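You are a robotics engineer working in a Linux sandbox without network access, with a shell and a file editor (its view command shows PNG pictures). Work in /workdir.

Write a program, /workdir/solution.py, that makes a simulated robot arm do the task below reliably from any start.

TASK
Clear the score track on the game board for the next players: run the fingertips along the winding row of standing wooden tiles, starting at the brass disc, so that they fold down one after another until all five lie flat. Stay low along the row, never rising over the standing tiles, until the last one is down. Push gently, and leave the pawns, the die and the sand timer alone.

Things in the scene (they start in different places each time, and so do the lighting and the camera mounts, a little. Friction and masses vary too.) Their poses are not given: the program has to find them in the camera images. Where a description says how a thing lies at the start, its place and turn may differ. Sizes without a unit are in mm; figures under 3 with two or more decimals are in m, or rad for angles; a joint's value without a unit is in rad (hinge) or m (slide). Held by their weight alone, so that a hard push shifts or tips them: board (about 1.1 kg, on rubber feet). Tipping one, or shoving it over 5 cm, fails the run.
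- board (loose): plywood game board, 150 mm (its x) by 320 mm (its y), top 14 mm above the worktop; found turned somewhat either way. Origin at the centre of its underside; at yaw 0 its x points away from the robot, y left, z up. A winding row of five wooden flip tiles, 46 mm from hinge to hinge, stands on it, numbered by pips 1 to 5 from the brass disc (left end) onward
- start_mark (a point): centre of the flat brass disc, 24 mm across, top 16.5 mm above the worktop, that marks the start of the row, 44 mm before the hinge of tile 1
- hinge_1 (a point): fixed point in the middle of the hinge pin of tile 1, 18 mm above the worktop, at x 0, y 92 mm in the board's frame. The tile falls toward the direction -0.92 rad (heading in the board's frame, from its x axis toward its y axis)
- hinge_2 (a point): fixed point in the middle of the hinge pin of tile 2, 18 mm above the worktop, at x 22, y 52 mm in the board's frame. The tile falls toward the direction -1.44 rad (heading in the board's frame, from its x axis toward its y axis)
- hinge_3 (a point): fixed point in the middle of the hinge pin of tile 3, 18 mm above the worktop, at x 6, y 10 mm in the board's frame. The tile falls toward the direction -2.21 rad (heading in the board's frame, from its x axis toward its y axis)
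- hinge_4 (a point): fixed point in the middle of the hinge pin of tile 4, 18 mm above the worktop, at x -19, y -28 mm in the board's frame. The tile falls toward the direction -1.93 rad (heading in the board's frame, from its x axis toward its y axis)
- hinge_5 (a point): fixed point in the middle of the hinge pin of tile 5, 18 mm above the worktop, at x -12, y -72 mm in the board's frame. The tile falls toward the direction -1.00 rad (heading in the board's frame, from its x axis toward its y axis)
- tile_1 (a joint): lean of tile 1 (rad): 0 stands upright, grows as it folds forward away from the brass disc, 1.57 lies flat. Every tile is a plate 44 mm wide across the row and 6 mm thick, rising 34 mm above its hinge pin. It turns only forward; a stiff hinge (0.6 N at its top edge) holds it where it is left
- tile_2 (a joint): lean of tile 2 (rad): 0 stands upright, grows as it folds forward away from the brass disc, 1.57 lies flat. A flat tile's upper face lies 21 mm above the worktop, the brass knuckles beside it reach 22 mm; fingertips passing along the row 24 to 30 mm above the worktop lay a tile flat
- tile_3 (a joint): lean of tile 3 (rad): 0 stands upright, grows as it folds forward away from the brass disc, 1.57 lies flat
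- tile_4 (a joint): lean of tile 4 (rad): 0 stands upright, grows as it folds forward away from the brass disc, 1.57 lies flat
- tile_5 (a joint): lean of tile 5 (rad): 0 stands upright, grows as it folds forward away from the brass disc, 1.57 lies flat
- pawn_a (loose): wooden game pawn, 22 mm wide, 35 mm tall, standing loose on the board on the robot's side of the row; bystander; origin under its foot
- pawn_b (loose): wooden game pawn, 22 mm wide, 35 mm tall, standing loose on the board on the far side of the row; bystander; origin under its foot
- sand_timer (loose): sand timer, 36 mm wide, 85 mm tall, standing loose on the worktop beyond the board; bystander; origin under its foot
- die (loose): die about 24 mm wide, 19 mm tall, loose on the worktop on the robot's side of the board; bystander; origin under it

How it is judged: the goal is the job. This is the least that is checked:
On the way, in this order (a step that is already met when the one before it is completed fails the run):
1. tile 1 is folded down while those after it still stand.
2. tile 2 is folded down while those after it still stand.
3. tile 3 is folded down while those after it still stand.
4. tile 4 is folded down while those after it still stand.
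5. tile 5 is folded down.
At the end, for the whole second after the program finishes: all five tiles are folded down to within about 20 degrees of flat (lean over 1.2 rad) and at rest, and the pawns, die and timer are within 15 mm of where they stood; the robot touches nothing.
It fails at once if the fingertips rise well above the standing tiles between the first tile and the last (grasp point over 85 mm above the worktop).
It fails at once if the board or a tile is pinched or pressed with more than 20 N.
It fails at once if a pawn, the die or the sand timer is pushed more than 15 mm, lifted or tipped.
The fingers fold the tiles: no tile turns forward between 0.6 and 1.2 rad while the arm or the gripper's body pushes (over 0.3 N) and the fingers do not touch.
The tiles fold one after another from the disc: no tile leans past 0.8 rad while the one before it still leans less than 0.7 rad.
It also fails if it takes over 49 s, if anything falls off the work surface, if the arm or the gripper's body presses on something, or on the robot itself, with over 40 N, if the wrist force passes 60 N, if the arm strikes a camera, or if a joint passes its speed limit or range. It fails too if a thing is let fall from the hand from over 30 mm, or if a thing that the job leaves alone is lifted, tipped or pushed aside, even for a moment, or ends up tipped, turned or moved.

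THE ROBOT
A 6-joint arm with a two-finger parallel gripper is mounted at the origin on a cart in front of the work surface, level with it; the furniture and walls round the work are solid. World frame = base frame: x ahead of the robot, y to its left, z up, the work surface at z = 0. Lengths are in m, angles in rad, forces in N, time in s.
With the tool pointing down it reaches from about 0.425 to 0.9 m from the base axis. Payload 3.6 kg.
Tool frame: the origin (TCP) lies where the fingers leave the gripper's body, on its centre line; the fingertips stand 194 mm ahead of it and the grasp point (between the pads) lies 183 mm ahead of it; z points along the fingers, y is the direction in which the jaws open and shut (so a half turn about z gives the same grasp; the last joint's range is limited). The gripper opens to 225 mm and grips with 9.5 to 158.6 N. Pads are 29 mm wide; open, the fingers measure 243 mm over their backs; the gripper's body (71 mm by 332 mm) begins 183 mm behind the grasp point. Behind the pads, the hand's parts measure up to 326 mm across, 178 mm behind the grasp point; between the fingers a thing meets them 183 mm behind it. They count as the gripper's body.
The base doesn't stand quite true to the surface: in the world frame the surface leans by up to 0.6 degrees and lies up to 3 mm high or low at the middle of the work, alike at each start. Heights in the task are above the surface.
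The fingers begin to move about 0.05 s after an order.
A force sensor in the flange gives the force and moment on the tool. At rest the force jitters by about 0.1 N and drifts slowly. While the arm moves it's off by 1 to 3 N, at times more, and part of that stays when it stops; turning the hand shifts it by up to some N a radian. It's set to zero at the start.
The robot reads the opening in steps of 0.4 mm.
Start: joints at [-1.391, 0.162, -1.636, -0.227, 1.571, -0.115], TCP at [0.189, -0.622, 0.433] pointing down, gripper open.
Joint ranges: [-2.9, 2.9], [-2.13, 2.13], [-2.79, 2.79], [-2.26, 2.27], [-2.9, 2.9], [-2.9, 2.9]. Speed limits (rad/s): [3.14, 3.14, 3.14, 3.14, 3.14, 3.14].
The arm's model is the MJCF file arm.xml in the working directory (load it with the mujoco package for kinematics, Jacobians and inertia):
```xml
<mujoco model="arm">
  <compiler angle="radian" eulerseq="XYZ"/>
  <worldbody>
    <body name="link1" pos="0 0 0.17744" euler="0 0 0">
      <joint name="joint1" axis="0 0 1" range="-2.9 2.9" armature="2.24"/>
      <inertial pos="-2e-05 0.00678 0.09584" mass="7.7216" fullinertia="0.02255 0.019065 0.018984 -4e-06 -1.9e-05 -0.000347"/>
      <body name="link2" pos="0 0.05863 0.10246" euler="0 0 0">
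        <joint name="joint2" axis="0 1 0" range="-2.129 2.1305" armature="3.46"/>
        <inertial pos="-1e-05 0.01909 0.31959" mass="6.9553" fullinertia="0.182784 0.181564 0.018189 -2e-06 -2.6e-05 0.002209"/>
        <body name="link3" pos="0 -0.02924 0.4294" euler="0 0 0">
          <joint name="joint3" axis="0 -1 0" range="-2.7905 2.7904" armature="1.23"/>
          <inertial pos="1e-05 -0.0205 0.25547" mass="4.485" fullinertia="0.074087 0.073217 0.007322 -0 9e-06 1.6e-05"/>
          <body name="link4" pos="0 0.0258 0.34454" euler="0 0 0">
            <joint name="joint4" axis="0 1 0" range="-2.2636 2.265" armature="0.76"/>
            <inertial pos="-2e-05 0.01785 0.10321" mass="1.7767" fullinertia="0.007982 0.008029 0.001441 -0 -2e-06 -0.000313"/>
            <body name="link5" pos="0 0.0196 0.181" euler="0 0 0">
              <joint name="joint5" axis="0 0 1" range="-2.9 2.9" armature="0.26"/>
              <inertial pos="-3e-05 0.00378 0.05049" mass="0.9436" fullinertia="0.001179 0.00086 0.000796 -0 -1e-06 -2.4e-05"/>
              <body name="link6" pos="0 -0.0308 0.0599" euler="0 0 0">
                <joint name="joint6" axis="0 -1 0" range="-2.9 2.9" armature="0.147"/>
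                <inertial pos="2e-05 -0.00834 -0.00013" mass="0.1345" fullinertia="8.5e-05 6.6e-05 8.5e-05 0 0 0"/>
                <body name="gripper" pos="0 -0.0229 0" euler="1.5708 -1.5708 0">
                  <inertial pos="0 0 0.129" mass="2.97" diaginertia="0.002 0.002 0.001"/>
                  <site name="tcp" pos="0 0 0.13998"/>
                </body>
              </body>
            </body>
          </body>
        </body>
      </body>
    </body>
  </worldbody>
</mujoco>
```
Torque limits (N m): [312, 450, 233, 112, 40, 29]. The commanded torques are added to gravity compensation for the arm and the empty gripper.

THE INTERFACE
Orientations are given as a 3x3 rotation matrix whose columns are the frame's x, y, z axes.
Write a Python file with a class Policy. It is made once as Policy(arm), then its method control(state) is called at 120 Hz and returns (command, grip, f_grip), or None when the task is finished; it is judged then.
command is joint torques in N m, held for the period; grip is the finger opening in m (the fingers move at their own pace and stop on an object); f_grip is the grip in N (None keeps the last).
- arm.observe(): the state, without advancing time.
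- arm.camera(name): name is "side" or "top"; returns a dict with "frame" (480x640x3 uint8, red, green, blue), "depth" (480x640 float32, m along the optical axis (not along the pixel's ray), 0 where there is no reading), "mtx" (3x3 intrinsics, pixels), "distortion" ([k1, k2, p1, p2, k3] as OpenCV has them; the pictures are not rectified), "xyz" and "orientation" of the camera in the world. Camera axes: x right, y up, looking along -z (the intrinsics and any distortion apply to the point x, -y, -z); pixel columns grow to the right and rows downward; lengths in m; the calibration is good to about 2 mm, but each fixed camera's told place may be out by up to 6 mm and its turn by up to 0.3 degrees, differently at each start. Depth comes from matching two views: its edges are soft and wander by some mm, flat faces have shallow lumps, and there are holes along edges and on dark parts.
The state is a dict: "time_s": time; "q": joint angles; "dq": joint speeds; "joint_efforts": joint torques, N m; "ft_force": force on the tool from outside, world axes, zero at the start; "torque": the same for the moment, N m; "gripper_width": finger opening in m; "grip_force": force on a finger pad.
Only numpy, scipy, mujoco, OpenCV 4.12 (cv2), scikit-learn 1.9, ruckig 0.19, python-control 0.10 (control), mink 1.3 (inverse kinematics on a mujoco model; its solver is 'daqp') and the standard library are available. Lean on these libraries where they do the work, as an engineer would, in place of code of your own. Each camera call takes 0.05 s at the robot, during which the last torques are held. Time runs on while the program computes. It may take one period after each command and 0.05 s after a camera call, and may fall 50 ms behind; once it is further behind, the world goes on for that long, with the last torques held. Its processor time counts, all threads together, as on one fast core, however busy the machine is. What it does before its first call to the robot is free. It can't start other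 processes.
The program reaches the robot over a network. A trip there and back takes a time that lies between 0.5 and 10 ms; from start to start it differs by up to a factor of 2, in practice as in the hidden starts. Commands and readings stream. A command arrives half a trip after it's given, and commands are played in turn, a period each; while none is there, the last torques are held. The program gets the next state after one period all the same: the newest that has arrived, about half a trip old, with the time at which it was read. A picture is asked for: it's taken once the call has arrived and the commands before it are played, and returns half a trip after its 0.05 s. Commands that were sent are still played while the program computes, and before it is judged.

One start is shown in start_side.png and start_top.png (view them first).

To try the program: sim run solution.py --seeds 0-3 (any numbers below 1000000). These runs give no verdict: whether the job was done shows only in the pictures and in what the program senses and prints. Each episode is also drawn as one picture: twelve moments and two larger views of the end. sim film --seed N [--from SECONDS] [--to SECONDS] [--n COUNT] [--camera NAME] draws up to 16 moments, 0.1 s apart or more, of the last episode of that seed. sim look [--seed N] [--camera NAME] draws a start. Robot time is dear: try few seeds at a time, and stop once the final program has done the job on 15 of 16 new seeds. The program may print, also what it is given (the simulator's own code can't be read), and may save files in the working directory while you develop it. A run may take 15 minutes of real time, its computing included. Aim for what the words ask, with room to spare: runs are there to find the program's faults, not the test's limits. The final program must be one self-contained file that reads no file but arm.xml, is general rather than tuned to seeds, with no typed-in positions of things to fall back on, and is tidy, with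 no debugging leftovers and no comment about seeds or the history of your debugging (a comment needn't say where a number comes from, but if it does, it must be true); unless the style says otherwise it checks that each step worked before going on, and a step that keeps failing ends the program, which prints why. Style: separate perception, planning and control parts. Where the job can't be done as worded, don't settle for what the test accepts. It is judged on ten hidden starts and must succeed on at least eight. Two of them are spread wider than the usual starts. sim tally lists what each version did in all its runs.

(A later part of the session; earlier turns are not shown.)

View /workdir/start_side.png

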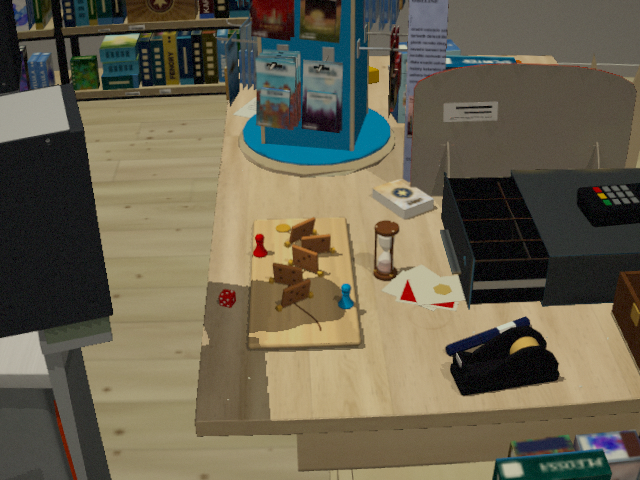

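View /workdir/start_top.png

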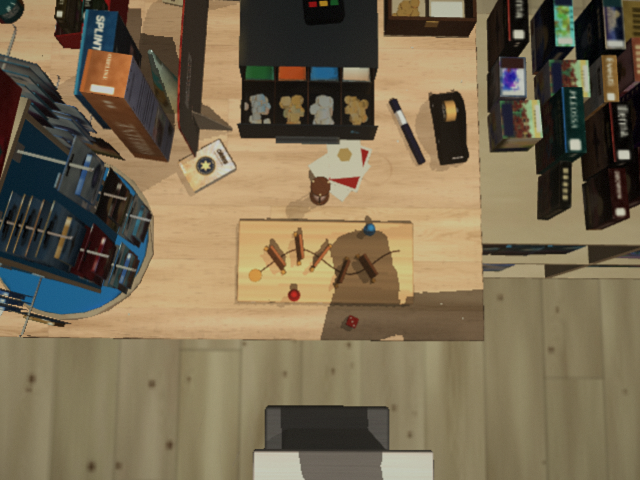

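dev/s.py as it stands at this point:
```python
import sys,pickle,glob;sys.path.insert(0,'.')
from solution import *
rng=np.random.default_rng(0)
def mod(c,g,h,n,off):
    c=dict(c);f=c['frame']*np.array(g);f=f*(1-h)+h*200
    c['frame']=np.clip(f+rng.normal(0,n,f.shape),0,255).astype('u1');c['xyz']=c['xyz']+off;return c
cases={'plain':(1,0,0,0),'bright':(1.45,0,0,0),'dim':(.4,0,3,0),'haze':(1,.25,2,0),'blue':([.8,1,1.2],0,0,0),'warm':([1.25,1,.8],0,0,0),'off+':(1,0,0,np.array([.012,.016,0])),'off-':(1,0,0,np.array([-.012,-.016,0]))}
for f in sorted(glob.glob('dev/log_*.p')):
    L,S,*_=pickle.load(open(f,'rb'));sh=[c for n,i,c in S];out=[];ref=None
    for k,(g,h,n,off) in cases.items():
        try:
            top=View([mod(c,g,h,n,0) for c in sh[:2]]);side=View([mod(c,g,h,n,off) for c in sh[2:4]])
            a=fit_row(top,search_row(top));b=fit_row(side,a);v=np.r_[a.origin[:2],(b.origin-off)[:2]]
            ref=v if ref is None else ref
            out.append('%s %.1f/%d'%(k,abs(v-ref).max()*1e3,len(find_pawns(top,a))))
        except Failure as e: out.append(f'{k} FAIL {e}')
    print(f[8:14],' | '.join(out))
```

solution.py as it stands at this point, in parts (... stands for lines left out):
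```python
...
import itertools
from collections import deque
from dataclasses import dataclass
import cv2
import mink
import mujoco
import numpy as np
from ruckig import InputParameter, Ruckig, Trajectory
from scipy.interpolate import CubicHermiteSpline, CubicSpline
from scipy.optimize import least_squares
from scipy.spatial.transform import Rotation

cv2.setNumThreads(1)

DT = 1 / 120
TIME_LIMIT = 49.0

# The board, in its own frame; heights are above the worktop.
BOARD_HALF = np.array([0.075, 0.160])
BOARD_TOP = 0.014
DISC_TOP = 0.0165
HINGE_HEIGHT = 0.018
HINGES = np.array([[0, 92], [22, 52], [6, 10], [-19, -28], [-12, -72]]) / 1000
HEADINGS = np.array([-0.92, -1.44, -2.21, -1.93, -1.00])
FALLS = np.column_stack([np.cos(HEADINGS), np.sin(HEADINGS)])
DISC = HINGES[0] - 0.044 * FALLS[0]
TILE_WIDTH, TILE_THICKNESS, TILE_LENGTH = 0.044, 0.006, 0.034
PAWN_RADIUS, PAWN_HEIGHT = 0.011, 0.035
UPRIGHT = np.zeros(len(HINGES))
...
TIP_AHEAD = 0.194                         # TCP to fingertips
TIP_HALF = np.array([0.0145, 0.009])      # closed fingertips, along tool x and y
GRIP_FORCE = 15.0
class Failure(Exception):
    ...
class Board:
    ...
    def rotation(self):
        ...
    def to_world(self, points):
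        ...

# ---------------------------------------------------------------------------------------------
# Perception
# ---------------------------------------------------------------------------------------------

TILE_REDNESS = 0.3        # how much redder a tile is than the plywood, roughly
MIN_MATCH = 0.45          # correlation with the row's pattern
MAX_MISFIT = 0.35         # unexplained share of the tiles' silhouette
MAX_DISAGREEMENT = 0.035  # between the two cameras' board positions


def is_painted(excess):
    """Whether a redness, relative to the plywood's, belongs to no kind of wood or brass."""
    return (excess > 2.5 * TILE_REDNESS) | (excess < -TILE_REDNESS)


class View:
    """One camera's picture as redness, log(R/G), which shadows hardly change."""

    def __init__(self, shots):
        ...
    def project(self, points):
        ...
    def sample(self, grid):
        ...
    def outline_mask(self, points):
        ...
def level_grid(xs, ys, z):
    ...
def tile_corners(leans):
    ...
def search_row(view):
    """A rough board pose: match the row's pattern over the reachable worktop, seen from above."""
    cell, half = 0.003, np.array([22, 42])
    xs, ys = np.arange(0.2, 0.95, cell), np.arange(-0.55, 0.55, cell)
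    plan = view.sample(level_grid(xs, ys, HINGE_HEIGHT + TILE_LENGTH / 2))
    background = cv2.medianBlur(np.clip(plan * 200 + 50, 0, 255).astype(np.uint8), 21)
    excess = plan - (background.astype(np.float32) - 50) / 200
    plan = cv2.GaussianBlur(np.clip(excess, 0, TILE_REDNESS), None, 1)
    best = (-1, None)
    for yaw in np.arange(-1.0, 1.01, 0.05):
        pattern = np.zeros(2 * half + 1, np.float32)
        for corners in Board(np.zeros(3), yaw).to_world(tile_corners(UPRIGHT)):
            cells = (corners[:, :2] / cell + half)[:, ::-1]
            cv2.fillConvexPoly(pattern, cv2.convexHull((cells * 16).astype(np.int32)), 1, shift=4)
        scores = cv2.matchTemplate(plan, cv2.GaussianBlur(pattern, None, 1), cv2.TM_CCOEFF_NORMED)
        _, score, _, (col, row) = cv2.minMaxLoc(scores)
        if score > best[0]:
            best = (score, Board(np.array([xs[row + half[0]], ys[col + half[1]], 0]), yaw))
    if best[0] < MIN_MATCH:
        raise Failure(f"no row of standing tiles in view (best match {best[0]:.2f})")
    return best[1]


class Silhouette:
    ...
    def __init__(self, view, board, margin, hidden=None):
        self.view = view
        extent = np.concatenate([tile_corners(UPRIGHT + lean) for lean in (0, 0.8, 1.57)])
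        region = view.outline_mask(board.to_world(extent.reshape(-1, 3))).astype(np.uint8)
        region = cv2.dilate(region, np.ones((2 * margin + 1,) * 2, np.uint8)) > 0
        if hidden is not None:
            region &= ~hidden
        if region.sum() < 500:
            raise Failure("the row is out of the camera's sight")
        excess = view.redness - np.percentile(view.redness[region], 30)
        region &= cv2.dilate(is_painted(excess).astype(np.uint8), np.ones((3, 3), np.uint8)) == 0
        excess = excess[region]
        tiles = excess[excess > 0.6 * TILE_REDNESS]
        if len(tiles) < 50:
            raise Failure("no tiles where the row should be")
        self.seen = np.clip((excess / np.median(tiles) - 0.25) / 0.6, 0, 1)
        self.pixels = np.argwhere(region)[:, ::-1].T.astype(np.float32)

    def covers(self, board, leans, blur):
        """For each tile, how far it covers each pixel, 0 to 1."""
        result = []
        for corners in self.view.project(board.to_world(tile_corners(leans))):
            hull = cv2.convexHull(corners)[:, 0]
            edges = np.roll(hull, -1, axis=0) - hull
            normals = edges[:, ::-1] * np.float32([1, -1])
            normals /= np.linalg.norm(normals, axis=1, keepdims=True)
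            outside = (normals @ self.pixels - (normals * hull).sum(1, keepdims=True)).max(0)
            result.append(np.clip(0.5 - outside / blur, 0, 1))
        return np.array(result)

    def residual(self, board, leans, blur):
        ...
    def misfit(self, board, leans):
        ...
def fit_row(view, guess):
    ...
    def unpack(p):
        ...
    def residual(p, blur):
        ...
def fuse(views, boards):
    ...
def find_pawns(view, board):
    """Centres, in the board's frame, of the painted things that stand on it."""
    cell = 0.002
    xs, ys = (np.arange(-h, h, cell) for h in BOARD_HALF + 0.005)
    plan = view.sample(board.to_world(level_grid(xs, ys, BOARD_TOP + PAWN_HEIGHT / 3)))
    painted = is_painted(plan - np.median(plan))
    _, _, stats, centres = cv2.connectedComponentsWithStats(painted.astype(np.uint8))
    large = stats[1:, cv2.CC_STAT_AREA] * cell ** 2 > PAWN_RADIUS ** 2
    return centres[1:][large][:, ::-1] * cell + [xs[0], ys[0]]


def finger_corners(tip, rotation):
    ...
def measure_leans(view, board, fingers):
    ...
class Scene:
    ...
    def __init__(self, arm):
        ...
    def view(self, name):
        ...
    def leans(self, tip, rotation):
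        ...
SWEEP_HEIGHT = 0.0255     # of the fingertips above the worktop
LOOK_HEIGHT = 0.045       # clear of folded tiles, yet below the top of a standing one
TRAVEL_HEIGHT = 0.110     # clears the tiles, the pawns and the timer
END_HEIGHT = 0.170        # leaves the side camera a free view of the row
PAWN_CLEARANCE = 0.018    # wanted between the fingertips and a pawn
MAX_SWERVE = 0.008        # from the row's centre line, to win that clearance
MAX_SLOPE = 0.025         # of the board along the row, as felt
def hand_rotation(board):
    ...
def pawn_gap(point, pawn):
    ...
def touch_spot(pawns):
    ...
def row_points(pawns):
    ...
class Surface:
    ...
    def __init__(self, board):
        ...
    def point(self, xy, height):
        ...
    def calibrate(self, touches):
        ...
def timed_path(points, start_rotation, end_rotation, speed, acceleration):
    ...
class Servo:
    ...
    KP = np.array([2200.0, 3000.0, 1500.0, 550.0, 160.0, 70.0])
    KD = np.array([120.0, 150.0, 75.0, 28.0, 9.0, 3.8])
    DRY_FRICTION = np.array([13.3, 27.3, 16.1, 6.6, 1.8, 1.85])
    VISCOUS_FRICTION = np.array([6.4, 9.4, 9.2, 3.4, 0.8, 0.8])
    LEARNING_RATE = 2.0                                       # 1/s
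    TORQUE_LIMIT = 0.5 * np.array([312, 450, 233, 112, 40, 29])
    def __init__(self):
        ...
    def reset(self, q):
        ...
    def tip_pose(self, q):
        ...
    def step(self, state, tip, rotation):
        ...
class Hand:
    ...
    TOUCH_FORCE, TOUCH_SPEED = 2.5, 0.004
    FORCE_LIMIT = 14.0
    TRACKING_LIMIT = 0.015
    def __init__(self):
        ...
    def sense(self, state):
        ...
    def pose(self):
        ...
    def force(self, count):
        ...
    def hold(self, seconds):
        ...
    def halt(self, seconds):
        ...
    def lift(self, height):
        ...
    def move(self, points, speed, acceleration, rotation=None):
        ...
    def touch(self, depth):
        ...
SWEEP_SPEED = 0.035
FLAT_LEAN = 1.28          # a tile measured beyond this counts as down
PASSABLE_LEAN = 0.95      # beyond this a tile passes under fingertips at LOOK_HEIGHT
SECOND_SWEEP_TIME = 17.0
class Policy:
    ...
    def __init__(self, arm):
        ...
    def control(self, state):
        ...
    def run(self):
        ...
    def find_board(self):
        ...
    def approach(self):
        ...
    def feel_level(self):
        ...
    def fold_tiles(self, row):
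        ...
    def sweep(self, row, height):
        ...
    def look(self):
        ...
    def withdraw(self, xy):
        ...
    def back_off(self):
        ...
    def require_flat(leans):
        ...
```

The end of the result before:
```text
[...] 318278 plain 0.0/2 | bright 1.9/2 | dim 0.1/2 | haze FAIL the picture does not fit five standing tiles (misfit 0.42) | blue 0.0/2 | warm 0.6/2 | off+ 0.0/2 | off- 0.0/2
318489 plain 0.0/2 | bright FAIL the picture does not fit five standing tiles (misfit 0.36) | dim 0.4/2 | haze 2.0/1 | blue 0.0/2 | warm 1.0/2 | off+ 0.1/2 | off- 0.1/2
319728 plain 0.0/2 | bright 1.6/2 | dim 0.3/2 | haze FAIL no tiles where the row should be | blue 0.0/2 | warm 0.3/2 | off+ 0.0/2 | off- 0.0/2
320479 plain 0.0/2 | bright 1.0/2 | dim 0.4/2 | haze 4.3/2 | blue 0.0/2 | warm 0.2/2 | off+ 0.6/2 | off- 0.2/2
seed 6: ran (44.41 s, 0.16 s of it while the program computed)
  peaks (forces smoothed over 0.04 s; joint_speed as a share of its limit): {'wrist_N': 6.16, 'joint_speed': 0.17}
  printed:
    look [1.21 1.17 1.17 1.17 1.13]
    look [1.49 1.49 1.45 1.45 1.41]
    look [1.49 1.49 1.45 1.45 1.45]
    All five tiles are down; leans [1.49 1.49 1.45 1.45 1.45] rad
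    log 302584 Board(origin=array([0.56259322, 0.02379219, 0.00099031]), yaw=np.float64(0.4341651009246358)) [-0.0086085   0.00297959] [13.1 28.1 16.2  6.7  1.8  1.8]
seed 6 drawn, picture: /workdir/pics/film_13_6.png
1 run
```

```bash
cd /workdir; python3 - <<'E'
s=open('solution.py').read()
def rep(a,b):
    global s
    assert s.count(a)==1,a
    s=s.replace(a,b)
a=s.index("        excess = excess[region]");b=s.index("    def covers")
s=s[:a]+'''        self.pixels = np.argwhere(region)[:, ::-1].T.astype(np.float32)

        # The reddest pixels, as many as the tiles would cover, give the tiles' own colour.
        excess = excess[region]
        area = max(int(self.covers(board, UPRIGHT, 1.5).max(0).sum()), 1)
        tile_level = np.median(np.sort(excess)[-area:])
        if tile_level < TILE_REDNESS / 5:
            raise Failure("no tiles where the row should be")
        contrast = min(tile_level, TILE_REDNESS)     # overexposed plywood would overstate it
        self.seen = np.clip(0.5 + ((excess - tile_level) / contrast + 0.5) / 0.6, 0, 1)

'''+s[b:]
rep("MAX_MISFIT = 0.35 ","MAX_MISFIT = 0.45 ")
open('solution.py','w').write(s)
E
python3 dev/s.py
cat > dev/l.py <<'E'
import sys,pickle,glob;sys.path.insert(0,'.')
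from solution import *
np.set_printoptions(precision=3,suppress=True)
for f in sorted(glob.glob('dev/log_*.p')):
    L,S,*_=pickle.load(open(f,'rb'));sh=[c for n,i,c in S]
    top,side=View(sh[:2]),View(sh[2:4]);a=fit_row(top,search_row(top));b=fit_row(side,a);s=Servo();p,R=s.tip_pose(L[-1,16:22])
    fin=[c for n,i,c in S[4:] if n=='side'][-1:]
    print(f,(a.origin-b.origin)*1e3,round(a.yaw-b.yaw,3),measure_leans(View(fin),b,finger_corners(p,R)),measure_leans(side,b,finger_corners(p,R)),find_pawns(top,a).ravel())
E
python3 dev/l.py
```

```text
294807 plain 0.0/3 | bright 0.1/3 | dim 1.1/3 | haze 3.1/3 | blue 0.0/3 | warm 0.0/3 | off+ 0.0/3 | off- 0.1/3
302584 plain 0.0/1 | bright 1.0/2 | dim 0.8/1 | haze 1.8/1 | blue 0.0/1 | warm 0.0/1 | off+ 0.0/1 | off- 0.0/1
304463 plain 0.0/2 | bright 0.2/2 | dim 0.5/2 | haze 0.6/1 | blue 0.0/2 | warm 0.3/2 | off+ 0.0/2 | off- 0.0/2
318278 plain 0.0/2 | bright 0.1/2 | dim 0.7/2 | haze 0.7/1 | blue 0.0/2 | warm 0.0/2 | off+ 0.0/2 | off- 0.0/2
318489 plain 0.0/2 | bright 0.3/2 | dim 0.5/2 | haze 0.2/1 | blue 0.0/2 | warm 0.0/2 | off+ 0.0/2 | off- 0.1/2
319728 plain 0.0/2 | bright 1.3/2 | dim 1.2/2 | haze 1.1/1 | blue 0.1/2 | warm 0.2/2 | off+ 0.0/2 | off- 0.0/2
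320479 plain 0.0/2 | bright 0.5/2 | dim 0.6/2 | haze 0.6/2 | blue 0.0/2 | warm 0.1/2 | off+ 0.2/2 | off- 0.4/2
dev/log_294807.p [  2.164 -10.745   0.   ] -0.009 [1.449 1.449 1.449 1.449 1.449] [0.201 0.04  0.282 0.081 0.242] [-0.064  0.018  0.053 -0.058  0.075  0.098]
dev/log_302584.p [ -3.507 -12.183   0.   ] -0.001 [1.489 1.449 1.449 1.449 1.409] [0.242 0.121 0.081 0.121 0.242] [ 0.058 -0.112]
dev/log_304463.p [  3.306 -12.186   0.   ] -0.012 [1.449 1.449 1.409 1.449 1.409] [0.201 0.121 0.282 0.282 0.081] [-0.059  0.044  0.055 -0.079]
dev/log_318278.p [-5.971  5.445  0.   ] -0.002 [1.489 1.449 1.409 1.449 1.409] [0.322 0.201 0.201 0.362 0.322] [-0.061  0.023  0.057 -0.115]
dev/log_318489.p [ 6.725 -5.885  0.   ] -0.011 [1.449 1.53  1.449 1.449 1.409] [0.121 0.121 0.242 0.242 0.161] [-0.057  0.056  0.057 -0.063]
dev/log_319728.p [-2.07  -2.666  0.   ] 0.001 [1.489 1.449 1.409 1.409 1.328] [0.121 0.362 0.121 0.121 0.242] [-0.063  0.023  0.058 -0.112]
dev/log_320479.p [-2.427  0.442  0.   ] -0.015 [1.409 1.369 1.369 1.369 1.328] [0.242 0.282 0.161 0.    0.081] [-0.058  0.019  0.059 -0.084]
```

```bash
cd /workdir; cat > dev/q.py <<'E'
import sys,pickle,glob;sys.path.insert(0,'.')
from solution import *
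r=[]
for f in sorted(glob.glob('dev/log_*.p')):
    L,S,*_=pickle.load(open(f,'rb'));sh=[c for n,i,c in S]
    top=View(sh[:2]);a=fit_row(top,search_row(top))
    g=a.to_world(level_grid(np.arange(-.09,.09,.0007),np.arange(-.17,.17,.0007),.025))
    p=top.sample(g);e=p-np.median(p)
    im=cv2.remap(sh[0]['frame'][...,::-1].copy(),top.project(g),None,1)
    r.append(np.hstack([im,cv2.applyColorMap(np.clip((e+.5)/2*255,0,255).astype('u1'),cv2.COLORMAP_TURBO)]))
    print(f,e.min(),e.max(),np.percentile(e[90:170,100:420],[95,99.5]))
cv2.imwrite('dev/a.png',np.vstack(r[:4]))
E
python3 dev/q.py
```

View /workdir/dev/a.png

```text
dev/log_294807.p -1.4353626 2.296269 [0.48314524 0.52008234]
dev/log_302584.p -0.9115957 1.1492298 [0.25626339 0.28782031]
dev/log_304463.p -1.4387103 2.054453 [0.34389378 0.36330716]
dev/log_318278.p -1.518955 2.1825845 [0.40414538 0.42740066]
dev/log_318489.p -1.3919712 1.8845696 [0.31969772 0.33664271]
dev/log_319728.p -1.4289478 1.8830127 [0.27936862 0.30047482]
dev/log_320479.p -1.3164186 2.2951236 [0.48801251 0.52018165]
```

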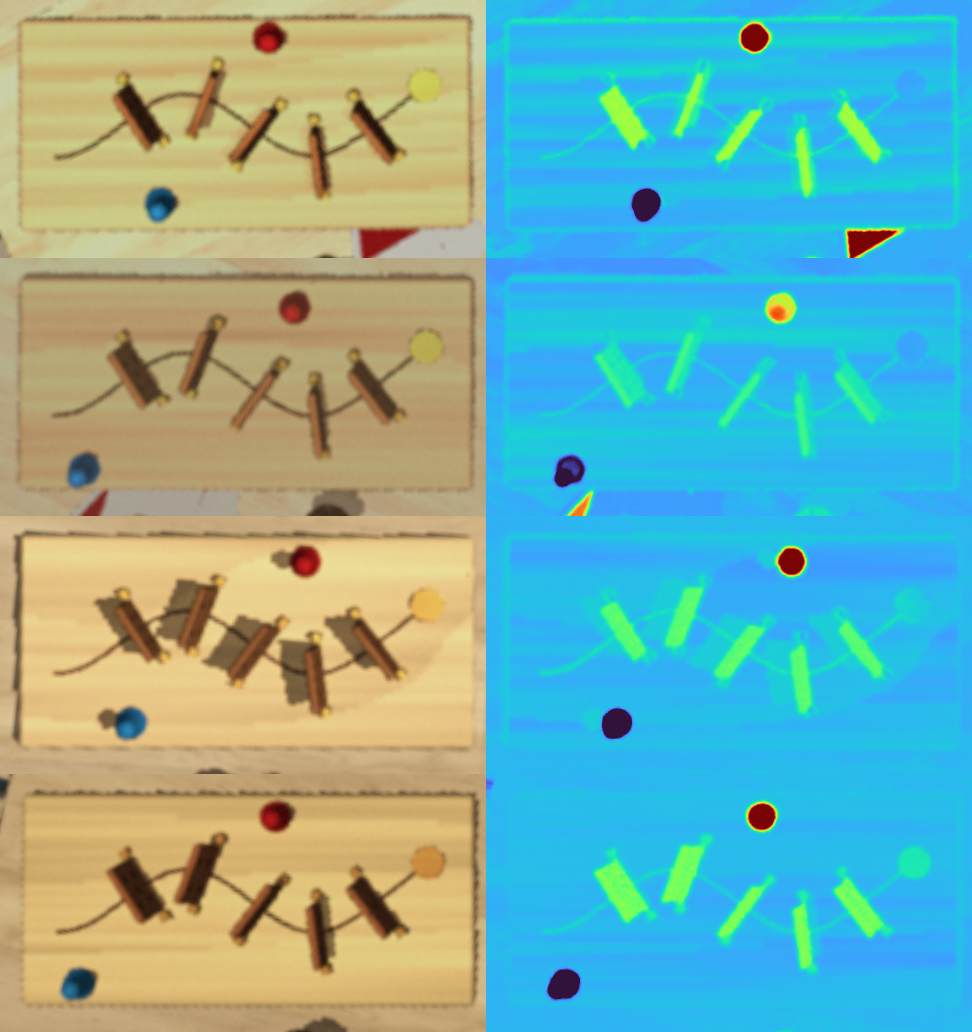

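```bash
cd /workdir; python3 - <<'E'
s=open('solution.py').read()
def rep(a,b):
    global s
    assert s.count(a)==1,a
    s=s.replace(a,b)
rep('''def is_painted(excess):
    """Whether a redness, relative to the plywood's, belongs to no kind of wood or brass."""
    return (excess > 2.5 * TILE_REDNESS) | (excess < -TILE_REDNESS)
''','''def is_painted(excess, tile_level):
    """Whether a redness is too far from wood's; both arguments are relative to the plywood."""
    scale = max(tile_level, 0.7 * TILE_REDNESS)
    return (excess > 2 * scale) | (excess < -scale)
''')
rep('''        region &= cv2.dilate(is_painted(excess).astype''','''        painted = is_painted(excess, np.percentile(excess[region], 94))
        region &= cv2.dilate(painted.astype''')
rep('''    painted = is_painted(plan - np.median(plan))
''','''    excess = plan - np.median(plan)
    painted = is_painted(excess, np.percentile(excess, 97))
''')
rep("BOARD_HALF + 0.005","BOARD_HALF")
rep('''(best match {best[0]:.2f})")
''','''(best match {best[0]:.2f})")
''')
open('solution.py','w').write(s)
E
python3 dev/s.py; python3 dev/l.py
sed 's/^    return best\[1\]/    print(round(best[0],2),end=" ");return best[1]/' solution.py > /tmp/solution.py; sed "s#insert(0,'.')#insert(0,'/tmp')#; s/print(f\[8.*/print()/" dev/s.py > /tmp/s.py; python3 /tmp/s.py; cat solution.py
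```

```text
294807 plain 0.0/2 | bright 0.1/2 | dim 0.9/2 | haze 3.3/2 | blue 0.0/2 | warm 0.0/3 | off+ 0.0/2 | off- 0.1/2
302584 plain 0.0/2 | bright 1.0/2 | dim 0.8/2 | haze 0.9/1 | blue 0.0/2 | warm 0.0/2 | off+ 0.0/2 | off- 0.0/2
304463 plain 0.0/2 | bright 0.2/2 | dim 0.5/2 | haze 0.5/2 | blue 0.0/2 | warm 0.3/2 | off+ 0.0/2 | off- 0.0/2
318278 plain 0.0/2 | bright 0.1/2 | dim 0.7/2 | haze 0.6/2 | blue 0.0/2 | warm 0.0/2 | off+ 0.0/2 | off- 0.0/2
318489 plain 0.0/2 | bright 0.3/2 | dim 0.7/2 | haze 0.2/2 | blue 0.0/2 | warm 0.0/2 | off+ 0.0/2 | off- 0.1/2
319728 plain 0.0/2 | bright 1.3/2 | dim 1.2/2 | haze 1.0/2 | blue 0.1/2 | warm 0.2/2 | off+ 0.0/2 | off- 0.0/2
320479 plain 0.0/2 | bright 0.5/2 | dim 0.6/2 | haze 0.6/2 | blue 0.0/2 | warm 0.1/2 | off+ 0.2/2 | off- 0.4/2
dev/log_294807.p [  2.169 -10.754   0.   ] -0.008 [1.449 1.449 1.449 1.449 1.449] [0.201 0.04  0.282 0.081 0.242] [-0.064  0.018  0.053 -0.058]
dev/log_302584.p [ -3.507 -12.18    0.   ] -0.001 [1.489 1.449 1.449 1.449 1.409] [0.242 0.121 0.081 0.121 0.242] [-0.055  0.036  0.059 -0.112]
dev/log_304463.p [  3.306 -12.186   0.   ] -0.012 [1.449 1.449 1.409 1.449 1.409] [0.201 0.121 0.282 0.282 0.081] [-0.058  0.044  0.055 -0.079]
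dev/log_318278.p [-5.971  5.445  0.   ] -0.002 [1.489 1.449 1.409 1.449 1.409] [0.322 0.201 0.201 0.362 0.322] [-0.061  0.023  0.057 -0.116]
dev/log_318489.p [ 6.725 -5.885  0.   ] -0.011 [1.449 1.53  1.449 1.449 1.409] [0.121 0.121 0.242 0.242 0.161] [-0.056  0.056  0.057 -0.062]
dev/log_319728.p [-2.07  -2.666  0.   ] 0.001 [1.489 1.449 1.409 1.409 1.328] [0.121 0.362 0.121 0.121 0.242] [-0.063  0.023  0.058 -0.112]
dev/log_320479.p [-2.427  0.449  0.   ] -0.015 [1.409 1.369 1.369 1.369 1.328] [0.242 0.282 0.161 0.    0.081] [-0.058  0.019  0.059 -0.084]
0.79 0.78 0.78 0.71 0.79 0.79 0.79 0.79 
0.75 0.77 0.73 0.69 0.75 0.75 0.75 0.75 
0.86 0.77 0.85 0.73 0.86 0.79 0.86 0.86 
0.83 0.76 0.81 0.72 0.83 0.8 0.83 0.83 
0.86 0.82 0.86 0.76 0.86 0.86 0.86 0.86 
0.81 0.77 0.78 0.65 0.81 0.79 0.81 0.81 
0.83 0.84 0.83 0.82 0.83 0.82 0.83 0.83 
"""Fold the five flip tiles of the score track with the closed fingertips.

Perception finds the board by fitting the tiles' silhouettes in both cameras, planning lays a
smooth low path from the brass disc along the row, and control tracks it with joint torques.
The cameras cannot give the board's height closely enough, so the fingertips feel for it.
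"""
import itertools
from collections import deque
from dataclasses import dataclass

import cv2
import mink
import mujoco
import numpy as np
from ruckig import InputParameter, Ruckig, Trajectory
from scipy.interpolate import CubicHermiteSpline, CubicSpline
from scipy.optimize import least_squares
from scipy.spatial.transform import Rotation

cv2.setNumThreads(1)

DT = 1 / 120
TIME_LIMIT = 49.0

# The board, in its own frame; heights are above the worktop.
BOARD_HALF = np.array([0.075, 0.160])
BOARD_TOP = 0.014
DISC_TOP = 0.0165
HINGE_HEIGHT = 0.018
HINGES = np.array([[0, 92], [22, 52], [6, 10], [-19, -28], [-12, -72]]) / 1000
HEADINGS = np.array([-0.92, -1.44, -2.21, -1.93, -1.00])
FALLS = np.column_stack([np.cos(HEADINGS), np.sin(HEADINGS)])
DISC = HINGES[0] - 0.044 * FALLS[0]
TILE_WIDTH, TILE_THICKNESS, TILE_LENGTH = 0.044, 0.006, 0.034
PAWN_RADIUS, PAWN_HEIGHT = 0.011, 0.035
UPRIGHT = np.zeros(len(HINGES))

# The hand.
TIP_AHEAD = 0.194                         # TCP to fingertips
TIP_HALF = np.array([0.0145, 0.009])      # closed fingertips, along tool x and y
GRIP_FORCE = 15.0


class Failure(Exception):
    """A step did not work; the message says why."""


@dataclass
class Board:
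    """The board's pose: its origin in the world and its turn about the vertical."""
    origin: np.ndarray
    yaw: float

    @property
    def rotation(self):
        c, s = np.cos(self.yaw), np.sin(self.yaw)
        return np.array([[c, -s, 0], [s, c, 0], [0, 0, 1]])

    def to_world(self, points):
        return np.asarray(points) @ self.rotation.T + self.origin


# ---------------------------------------------------------------------------------------------
# Perception
# ---------------------------------------------------------------------------------------------

TILE_REDNESS = 0.3        # how much redder a tile is than the plywood, roughly
MIN_MATCH = 0.45          # correlation with the row's pattern
MAX_MISFIT = 0.45         # unexplained share of the tiles' silhouette
MAX_DISAGREEMENT = 0.035  # between the two cameras' board positions


def is_painted(excess, tile_level):
    """Whether a redness is too far from wood's; both arguments are relative to the plywood."""
    scale = max(tile_level, 0.7 * TILE_REDNESS)
    return (excess > 2 * scale) | (excess < -scale)


class View:
    """One camera's picture as redness, log(R/G), which shadows hardly change."""

    def __init__(self, shots):
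        rgb = np.mean([shot["frame"] for shot in shots], axis=0, dtype=np.float32) + 2
        self.redness = np.log(rgb[..., 0] / rgb[..., 1])
        shot = shots[-1]
        self.position = np.asarray(shot["xyz"])
        self.axes = np.asarray(shot["orientation"]) * [1, -1, -1]
        self.mtx, self.distortion = shot["mtx"], shot["distortion"]

    def project(self, points):
        """Pixel coordinates of world points."""
        local = (points.reshape(-1, 3) - self.position) @ self.axes
        pixels, _ = cv2.projectPoints(local, np.zeros(3), np.zeros(3), self.mtx, self.distortion)
        return pixels.reshape(points.shape[:-1] + (2,)).astype(np.float32)

    def sample(self, grid):
        """Redness seen at a 2-D grid of world points."""
        return cv2.remap(self.redness, self.project(grid), None, cv2.INTER_LINEAR,
                         borderMode=cv2.BORDER_REPLICATE)

    def outline_mask(self, points):
        """The pixels covered by the convex hull of world points."""
        mask = np.zeros(self.redness.shape, np.uint8)
        cv2.fillConvexPoly(mask, cv2.convexHull(self.project(points).round().astype(np.int32)), 1)
        return mask > 0


def level_grid(xs, ys, z):
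    return np.stack(np.broadcast_arrays(xs[:, None], ys[None, :], z), axis=-1)


def tile_corners(leans):
    """The eight corners of each tile in the board's frame."""
    box = np.array(list(itertools.product((-TILE_WIDTH / 2, TILE_WIDTH / 2),
                                          (-TILE_THICKNESS / 2, TILE_THICKNESS / 2),
                                          (0, TILE_LENGTH))))
    across, thick, along = box.T
    cos, sin = np.cos(leans)[:, None], np.sin(leans)[:, None]
    forward = thick * cos + along * sin
    x = HINGES[:, :1] + forward * FALLS[:, :1] - across * FALLS[:, 1:]
    y = HINGES[:, 1:] + forward * FALLS[:, 1:] + across * FALLS[:, :1]
    return np.stack([x, y, HINGE_HEIGHT + along * cos - thick * sin], axis=-1)


def search_row(view):
    """A rough board pose: match the row's pattern over the reachable worktop, seen from above."""
    cell, half = 0.003, np.array([22, 42])
    xs, ys = np.arange(0.2, 0.95, cell), np.arange(-0.55, 0.55, cell)
    plan = view.sample(level_grid(xs, ys, HINGE_HEIGHT + TILE_LENGTH / 2))
    background = cv2.medianBlur(np.clip(plan * 200 + 50, 0, 255).astype(np.uint8), 21)
    excess = plan - (background.astype(np.float32) - 50) / 200
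    plan = cv2.GaussianBlur(np.clip(excess, 0, TILE_REDNESS), None, 1)
    best = (-1, None)
    for yaw in np.arange(-1.0, 1.01, 0.05):
        pattern = np.zeros(2 * half + 1, np.float32)
        for corners in Board(np.zeros(3), yaw).to_world(tile_corners(UPRIGHT)):
            cells = (corners[:, :2] / cell + half)[:, ::-1]
            cv2.fillConvexPoly(pattern, cv2.convexHull((cells * 16).astype(np.int32)), 1, shift=4)
        scores = cv2.matchTemplate(plan, cv2.GaussianBlur(pattern, None, 1), cv2.TM_CCOEFF_NORMED)
        _, score, _, (col, row) = cv2.minMaxLoc(scores)
        if score > best[0]:
            best = (score, Board(np.array([xs[row + half[0]], ys[col + half[1]], 0]), yaw))
    if best[0] < MIN_MATCH:
        raise Failure(f"no row of standing tiles in view (best match {best[0]:.2f})")
    return best[1]


class Silhouette:
    """Compares the tile-coloured pixels round the row with the outline of modelled tiles."""

    def __init__(self, view, board, margin, hidden=None):
        self.view = view
        extent = np.concatenate([tile_corners(UPRIGHT + lean) for lean in (0, 0.8, 1.57)])
        region = view.outline_mask(board.to_world(extent.reshape(-1, 3))).astype(np.uint8)
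        region = cv2.dilate(region, np.ones((2 * margin + 1,) * 2, np.uint8)) > 0
        if hidden is not None:
            region &= ~hidden
        if region.sum() < 500:
            raise Failure("the row is out of the camera's sight")
        excess = view.redness - np.percentile(view.redness[region], 30)
        painted = is_painted(excess, np.percentile(excess[region], 94))
        region &= cv2.dilate(painted.astype(np.uint8), np.ones((3, 3), np.uint8)) == 0
        self.pixels = np.argwhere(region)[:, ::-1].T.astype(np.float32)

        # The reddest pixels, as many as the tiles would cover, give the tiles' own colour.
        excess = excess[region]
        area = max(int(self.covers(board, UPRIGHT, 1.5).max(0).sum()), 1)
        tile_level = np.median(np.sort(excess)[-area:])
        if tile_level < TILE_REDNESS / 5:
            raise Failure("no tiles where the row should be")
        contrast = min(tile_level, TILE_REDNESS)     # overexposed plywood would overstate it
        self.seen = np.clip(0.5 + ((excess - tile_level) / contrast + 0.5) / 0.6, 0, 1)

    def covers(self, board, leans, blur):
        """For each tile, how far it covers each pixel, 0 to 1."""
        result = []
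        for corners in self.view.project(board.to_world(tile_corners(leans))):
            hull = cv2.convexHull(corners)[:, 0]
            edges = np.roll(hull, -1, axis=0) - hull
            normals = edges[:, ::-1] * np.float32([1, -1])
            normals /= np.linalg.norm(normals, axis=1, keepdims=True)
            outside = (normals @ self.pixels - (normals * hull).sum(1, keepdims=True)).max(0)
            result.append(np.clip(0.5 - outside / blur, 0, 1))
        return np.array(result)

    def residual(self, board, leans, blur):
        return (self.covers(board, leans, blur).max(0) - self.seen).astype(float)

    def misfit(self, board, leans):
        """The unexplained share of the silhouette, counted on and next to the modelled tiles."""
        near = self.covers(board, leans, 12).max(0) > 0
        model = self.covers(board, leans, 1.5).max(0)
        return np.sum((model - self.seen)[near] ** 2) / max(np.sum(model ** 2), 1)


def fit_row(view, guess):
    """The board's pose as one camera sees it; the standing tiles may lean a little."""
    def unpack(p):
        shift = np.append(p[:2] - 1, 0) / 10
        return Board(guess.origin + shift, guess.yaw + p[2] - 1), 4 * (p[3:] - 1)

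    def residual(p, blur):
        board, leans = unpack(p)
        return np.append(silhouette.residual(board, leans, blur), blur * (leans - 0.1))

    silhouette = Silhouette(view, guess, margin=14)
    p = np.ones(3 + len(HINGES))          # offset and scaled so that one relative step suits all
    for blur in (10, 4, 1.5):
        p = least_squares(residual, p, args=(blur,), diff_step=2e-3, xtol=5e-4, max_nfev=12).x
    board, leans = unpack(p)
    misfit = silhouette.misfit(board, leans)
    if misfit > MAX_MISFIT:
        raise Failure(f"the picture does not fit five standing tiles (misfit {misfit:.2f})")
    return board


def fuse(views, boards):
    """Intersect the cameras' lines of sight, knowing that the worktop lies near z = 0."""
    sight_error, worktop_error = 0.005, 0.0025
    if np.linalg.norm(boards[0].origin - boards[1].origin) > MAX_DISAGREEMENT:
        raise Failure("the cameras disagree about where the board is")
    information, weighted = np.diag([0, 0, worktop_error ** -2]), np.zeros(3)
    for view, board in zip(views, boards):
        ray = board.origin - view.position
        weight = (np.eye(3) - np.outer(ray, ray) / (ray @ ray)) / sight_error ** 2
        information, weighted = information + weight, weighted + weight @ board.origin
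    return Board(np.linalg.solve(information, weighted), np.mean([b.yaw for b in boards]))


def find_pawns(view, board):
    """Centres, in the board's frame, of the painted things that stand on it."""
    cell = 0.002
    xs, ys = (np.arange(-h, h, cell) for h in BOARD_HALF)
    plan = view.sample(board.to_world(level_grid(xs, ys, BOARD_TOP + PAWN_HEIGHT / 3)))
    excess = plan - np.median(plan)
    painted = is_painted(excess, np.percentile(excess, 97))
    _, _, stats, centres = cv2.connectedComponentsWithStats(painted.astype(np.uint8))
    large = stats[1:, cv2.CC_STAT_AREA] * cell ** 2 > PAWN_RADIUS ** 2
    return centres[1:][large][:, ::-1] * cell + [xs[0], ys[0]]


def finger_corners(tip, rotation):
    """World corners of a generous hull round the closed fingers."""
    signs = np.array(list(itertools.product((-1, 1), repeat=2)))
    ends = [np.column_stack([signs * (TIP_HALF + spread), np.full(4, z)])
            for spread, z in ((0.005, 0.005), (0.011, -TIP_AHEAD))]
    return np.vstack(ends) @ rotation.T + tip


def measure_leans(view, board, fingers):
    """Each tile's lean, seen at a slant along the row; one wholly hidden reads as flat."""
    silhouette = Silhouette(view, board, margin=6, hidden=view.outline_mask(fingers))
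    angles = np.linspace(1.57, 0, 40)
    covers = np.array([silhouette.covers(board, UPRIGHT + a, 1.5) for a in angles])
    tiles = np.arange(len(HINGES))
    chosen = np.zeros(len(HINGES), int)
    for tile in np.tile(tiles[::-1], 3):
        others = np.delete(covers[chosen, tiles], tile, axis=0).max(0)
        costs = ((np.maximum(covers[:, tile], others) - silhouette.seen) ** 2).sum(1)
        chosen[tile] = np.argmin(costs + 10 * (angles[0] - angles))
    if silhouette.misfit(board, angles[chosen]) > MAX_MISFIT:
        raise Failure("the tiles cannot be made out after the sweep")
    return angles[chosen]


class Scene:
    """What the cameras tell about the board, the pawns and the tiles."""

    def __init__(self, arm):
        self.arm = arm
        top, side = self.view("top"), self.view("side")
        from_top = fit_row(top, search_row(top))
        self.from_side = fit_row(side, from_top)
        self.board = fuse((top, side), (from_top, self.from_side))
        self.pawns = find_pawns(top, from_top)

    def view(self, name):
        return View([self.arm.camera(name) for _ in range(2)])

    def leans(self, tip, rotation):
        """The tiles' present leans, with the fingertips at the given pose."""
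        camera_offset = self.from_side.origin - self.board.origin
        return measure_leans(self.view("side"), self.from_side,
                             finger_corners(tip + camera_offset, rotation))


# ---------------------------------------------------------------------------------------------
# Planning
< truncated lines 310-315 >
... row
PAWN_CLEARANCE = 0.018    # wanted between the fingertips and a pawn
MAX_SWERVE = 0.008        # from the row's centre line, to win that clearance
MAX_SLOPE = 0.025         # of the board along the row, as felt


def hand_rotation(board):
    """Fingers down and jaws across the row, which keeps the wide body from the row's ends."""
    return board.rotation @ np.array([[0, -1, 0], [-1, 0, 0], [0, 0, -1]])


def pawn_gap(point, pawn):
    """Free space between the fingertips at a board point and a pawn."""
    return np.linalg.norm(np.maximum(np.abs(point - pawn) - TIP_HALF[::-1], 0)) - PAWN_RADIUS


def touch_spot(pawns):
    """Bare board beyond tile 5, as far from the pawns as may be."""
    spots = [np.array([x, -0.128]) for x in (-0.02, -0.01, 0, 0.01, 0.02)]
    return max(spots, key=lambda s: min([pawn_gap(s, p) for p in pawns], default=0))


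def row_points(pawns):
    """Board points from the disc through the hinges to the edge of the last tile, laid flat."""
    knots = np.vstack([DISC, HINGES, HINGES[-1] + (TILE_LENGTH + 0.004) * FALLS[-1]])
    lengths = np.append(0, np.cumsum(np.linalg.norm(np.diff(knots, axis=0), axis=1)))
    curve = CubicHermiteSpline(lengths, knots, np.vstack([FALLS[0], FALLS, FALLS[-1]]))
    points = curve(np.linspace(0, lengths[-1], 18))
    for point, pawn in itertools.product(points[1:], pawns):
        point[0] += np.sign(point[0] - pawn[0]) * np.clip(
            PAWN_CLEARANCE - pawn_gap(point, pawn), 0, MAX_SWERVE)
        if pawn_gap(point, pawn) < 0:
            raise Failure("a pawn stands in the fingers' way along the row")
    return points


class Surface:
    """Turns board points and heights above the worktop into world points."""

    def __init__(self, board):
        self.board = board
        self.level = np.array([0.0, board.origin[2]])     # worktop z, linear in the board's y

    def point(self, xy, height):
        world = self.board.to_world([xy[0], xy[1], 0])
        world[2] = np.polyval(self.level, xy[1]) + height
        return world

    def calibrate(self, touches):
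        """Set the level from one or two touches, each the board's y and the worktop's z there."""
        ys, zs = np.transpose(touches)
        self.level = np.polyfit(ys, zs, 1) if len(touches) > 1 else np.array([0.0, zs[0]])
        if abs(self.level[0]) > MAX_SLOPE:
            raise Failure("the two touches do not fit a level board")


def timed_path(points, start_rotation, end_rotation, speed, acceleration):
    """Fingertip poses, one per period, along a spline through the points, from rest to rest."""
    points = np.asarray(points)
    steps = np.maximum(np.linalg.norm(np.diff(points, axis=0), axis=1), 1e-6)
    lengths = np.append(0, np.cumsum(steps))
    limits, profile = InputParameter(1), Trajectory(1)
    limits.current_position, limits.target_position = [0.0], [lengths[-1]]
    limits.max_velocity, limits.max_acceleration = [speed], [acceleration]
    limits.max_jerk = [4 * acceleration]
    Ruckig(1).calculate(limits, profile)
    curve = CubicSpline(lengths, points, bc_type="natural")
    turn = Rotation.from_matrix(end_rotation @ start_rotation.T).as_rotvec()
    for t in np.arange(DT, profile.duration + DT, DT):
        s = profile.at_time(min(t, profile.duration))[0][0]
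        yield curve(s), Rotation.from_rotvec(turn * s / lengths[-1]).as_matrix() @ start_rotation


# ---------------------------------------------------------------------------------------------
# Control
# ---------------------------------------------------------------------------------------------

class Servo:
    """Tracks fingertip poses: joint PD, with inertia and learned friction fed forward."""

    KP = np.array([2200.0, 3000.0, 1500.0, 550.0, 160.0, 70.0])
    KD = np.array([120.0, 150.0, 75.0, 28.0, 9.0, 3.8])
    DRY_FRICTION = np.array([13.3, 27.3, 16.1, 6.6, 1.8, 1.85])
    VISCOUS_FRICTION = np.array([6.4, 9.4, 9.2, 3.4, 0.8, 0.8])
    LEARNING_RATE = 2.0                                       # 1/s
    TORQUE_LIMIT = 0.5 * np.array([312, 450, 233, 112, 40, 29])

    def __init__(self):
        self.model = mujoco.MjModel.from_xml_path("arm.xml")
        self.model.opt.gravity[:] = 0                         # the robot compensates gravity
        self.data = mujoco.MjData(self.model)
        self.ik = mink.Configuration(self.model)
        self.task = mink.FrameTask("tcp", "site", position_cost=1.0, orientation_cost=0.5)
        self.limits = [mink.ConfigurationLimit(self.model, min_distance_from_limits=0.03)]
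        self.friction = self.DRY_FRICTION.copy()
        self.q = self.dq = self.slip = self.tip = self.rotation = None

    def reset(self, q):
        """Take the given joint angles as the set point."""
        self.q, self.dq, self.slip = q.copy(), np.zeros(6), np.zeros(6)
        self.ik.update(q)
        self.tip, self.rotation = self.tip_pose(q)

    def tip_pose(self, q):
        self.data.qpos[:] = q
        mujoco.mj_kinematics(self.model, self.data)
        site = self.data.site("tcp")
        rotation = site.xmat.reshape(3, 3).copy()
        return site.xpos + TIP_AHEAD * rotation[:, 2], rotation

    def step(self, state, tip, rotation):
        """Joint torques that carry the fingertips to this period's pose."""
        self.tip, self.rotation = tip, rotation
        self.task.set_target(mink.SE3.from_rotation_and_translation(
            mink.SO3.from_matrix(rotation), tip - TIP_AHEAD * rotation[:, 2]))
        dq = mink.solve_ik(self.ik, [self.task], DT, "daqp", damping=1e-8, limits=self.limits)
        self.ik.integrate_inplace(dq, DT)

        self.data.qpos[:], self.data.qvel[:], self.data.qacc[:] = self.q, dq, (dq - self.dq) / DT
        mujoco.mj_inverse(self.model, self.data)

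        # The state is about a period old, so it is compared with the set point of that time.
        spring = self.KP * (self.q - self.dq * DT - state["q"])
        # Averaging two periods keeps the damping from exciting the arm's own vibration.
        slip = self.dq - state["dq"]
        damping = self.KD * (slip + self.slip) / 2
        direction = np.tanh(dq / 0.0007)
        self.friction = np.clip(self.friction + self.LEARNING_RATE * DT * spring * direction,
                                0.4 * self.DRY_FRICTION, 1.8 * self.DRY_FRICTION)
        self.q, self.dq, self.slip = self.ik.q, dq, slip
        torque = (self.data.qfrc_inverse + spring + damping
                  + self.friction * direction + self.VISCOUS_FRICTION * dq)
        return np.clip(torque, -self.TORQUE_LIMIT, self.TORQUE_LIMIT)


class Hand:
    """Guarded moves of the fingertips; each is a generator of joint torques."""

    TOUCH_FORCE, TOUCH_SPEED = 2.5, 0.004
    FORCE_LIMIT = 14.0
    TRACKING_LIMIT = 0.015

    def __init__(self):
        self.servo = Servo()
        self.state = None
        self.forces = deque(maxlen=20)

    def sense(self, state):
        if self.state is None:
            self.servo.reset(state["q"])
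        self.state = state
        self.forces.append(state["ft_force"])

    def pose(self):
        return self.servo.tip_pose(self.state["q"])

    def force(self, count):
        """The mean of the latest force readings."""
        return np.mean(list(self.forces)[-count:], axis=0)

    def hold(self, seconds):
        for _ in range(round(seconds / DT)):
            yield self.servo.step(self.state, self.servo.tip, self.servo.rotation)

    def halt(self, seconds):
        """Let the joints' friction stop the arm, then hold it where it came to rest."""
        for _ in range(8):
            yield np.zeros(6)
        self.servo.reset(self.state["q"])
        yield from self.hold(seconds)

    def lift(self, height):
        """Rise straight up, whatever force the fingertips are under."""
        servo = self.servo
        for pose in timed_path([servo.tip, servo.tip + [0, 0, height]], servo.rotation,
                               servo.rotation, 0.03, 0.2):
            yield servo.step(self.state, *pose)
        yield from self.hold(0.1)

    def move(self, points, speed, acceleration, rotation=None):
        """Run through the points, starting clear of everything."""
        servo = self.servo
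        rotation = servo.rotation if rotation is None else rotation
        free = self.force(12)
        for pose in timed_path([servo.tip, *points], servo.rotation, rotation, speed, acceleration):
            if np.linalg.norm(self.force(4) - free) > self.FORCE_LIMIT:
                raise Failure("the hand met more resistance than a tile gives")
            if np.linalg.norm(self.pose()[0] - servo.tip) > self.TRACKING_LIMIT:
                raise Failure("the arm could not follow its path")
            yield servo.step(self.state, *pose)

    def touch(self, depth):
        """Lower the fingertips by up to depth, touch and lift off; returns the contact's z."""
        servo = self.servo
        # A slight slant toward the base keeps the elbow turning fast enough not to stick.
        inward = -servo.tip[:2] / np.linalg.norm(servo.tip[:2])
        lowest = servo.tip + depth * np.append(0.4 * inward, -1)
        last_z = np.inf
        for _ in range(4):
            yield from self.hold(0.2)
            free = self.force(20)[2]
            for pose in timed_path([servo.tip, lowest], servo.rotation, servo.rotation,
                                   self.TOUCH_SPEED, 0.05):
                if self.force(2)[2] - free > self.TOUCH_FORCE:
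                    break
                yield servo.step(self.state, *pose)
            else:
                break
            # Motion disturbs the sensor: a contact stays at rest, or recurs at the same height.
            yield from self.halt(0.1)
            z = self.pose()[0][2]
            confirmed = self.force(12)[2] - free > self.TOUCH_FORCE * 0.6 or abs(z - last_z) < 5e-4
            yield from self.lift(0.003)
            if confirmed:
                return z
            last_z = z
        raise Failure("the fingertips did not feel the board where it should be")


# ---------------------------------------------------------------------------------------------
# The job
# ---------------------------------------------------------------------------------------------

SWEEP_SPEED = 0.035
FLAT_LEAN = 1.28          # a tile measured beyond this counts as down
PASSABLE_LEAN = 0.95      # beyond this a tile passes under fingertips at LOOK_HEIGHT
SECOND_SWEEP_TIME = 17.0


class Policy:
    """Runs the job step by step, one period's torques per call."""

    def __init__(self, arm):
        self.arm = arm
        self.hand = Hand()
        self.scene = self.surface = None
        self.job = self.run()

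    def control(self, state):
        self.hand.sense(state)
        torque = next(self.job, None)
        return None if torque is None else (torque, 0.0, GRIP_FORCE)

    def run(self):
        try:
            yield from self.find_board()
            row = row_points(self.scene.pawns)
            yield from self.approach()
            yield from self.feel_level()
            yield from self.fold_tiles(row)
            yield from self.withdraw(row[-1])
        except Failure as failure:
            print(f"Stopped: {failure}")
            yield from self.back_off()

    def find_board(self):
        for tries_left in (2, 1, 0):
            try:
                self.scene = Scene(self.arm)
                break
            except Failure:
                if not tries_left:
                    raise
        self.surface = Surface(self.scene.board)
        yield from self.hand.halt(0.1)

    def approach(self):
        """Cross to the board without losing height, while the fingers close."""
        above = self.surface.point(touch_spot(self.scene.pawns), TRAVEL_HEIGHT)
        above[2] = max(above[2], self.hand.pose()[0][2])
        yield from self.hand.move([above], 0.25, 0.5, hand_rotation(self.scene.board))
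        for _ in range(20):
            if self.hand.state["gripper_width"] < 0.003:
                return
            yield from self.hand.hold(0.1)
        raise Failure("the fingers did not close")

    def feel_level(self):
        """Touch the board beyond the row and then the brass disc, for its height and slope."""
        hand, surface = self.hand, self.surface
        spot, touches = touch_spot(self.scene.pawns), []
        for xy, height, doubt in ((spot, BOARD_TOP, 0.010), (DISC, DISC_TOP, 0.006)):
            if touches:
                yield from hand.move([surface.point(spot, TRAVEL_HEIGHT)], 0.15, 0.3)
                yield from hand.move([surface.point(xy, TRAVEL_HEIGHT)], 0.25, 0.5)
            yield from hand.move([surface.point(xy, height + doubt)], 0.15, 0.3)
            z = yield from hand.touch(2 * doubt)
            touches.append((xy[1], z - height))
            surface.calibrate(touches)

    def fold_tiles(self, row):
        """Sweep the row, and once more from the first tile that is not quite down."""
        leans = yield from self.sweep(row, SWEEP_HEIGHT)
        time_left = TIME_LIMIT - self.hand.state["time_s"]
        if PASSABLE_LEAN < leans.min() < FLAT_LEAN and time_left > SECOND_SWEEP_TIME:
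            hinge = HINGES[np.argmax(leans < FLAT_LEAN)]
            rest = row[max(np.linalg.norm(row - hinge, axis=1).argmin() - 2, 0):]
            yield from self.hand.move([self.surface.point(p, LOOK_HEIGHT) for p in rest[-2::-1]],
                                      0.08, 0.2)
            leans = yield from self.sweep(rest, SWEEP_HEIGHT - 0.001)
        self.require_flat(leans)

    def sweep(self, row, height):
        """Run the fingertips along board points; returns the leans, seen while still low."""
        hand, point = self.hand, self.surface.point
        yield from hand.move([point(row[0], height)], 0.05, 0.2)
        yield from hand.hold(0.15)
        yield from hand.move([point(p, height) for p in row[1:]], SWEEP_SPEED, 0.1)
        yield from hand.move([point(row[-1], LOOK_HEIGHT)], 0.05, 0.2)
        return (yield from self.look())

    def look(self):
        yield from self.hand.halt(0.05)
        leans = self.scene.leans(*self.hand.pose())
        yield from self.hand.halt(0.05)
        return leans

    def withdraw(self, xy):
        """Rise clear of the board and confirm the result with the whole row in view."""
        yield from self.hand.move([self.surface.point(xy, END_HEIGHT)], 0.15, 0.3)
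        leans = yield from self.look()
        self.require_flat(leans)
        print(f"All five tiles are down; leans {np.round(leans, 2)} rad")

    def back_off(self):
        """After a failure: stop, and take the fingertips off the board without rising far."""
        yield from self.hand.halt(0.2)
        rise = LOOK_HEIGHT - self.hand.pose()[0][2]
        if rise > 0:
            yield from self.hand.lift(rise)

    @staticmethod
    def require_flat(leans):
        if leans.min() < FLAT_LEAN:
            raise Failure(f"tile {leans.argmin() + 1} is not down; leans {np.round(leans, 2)} rad")
```

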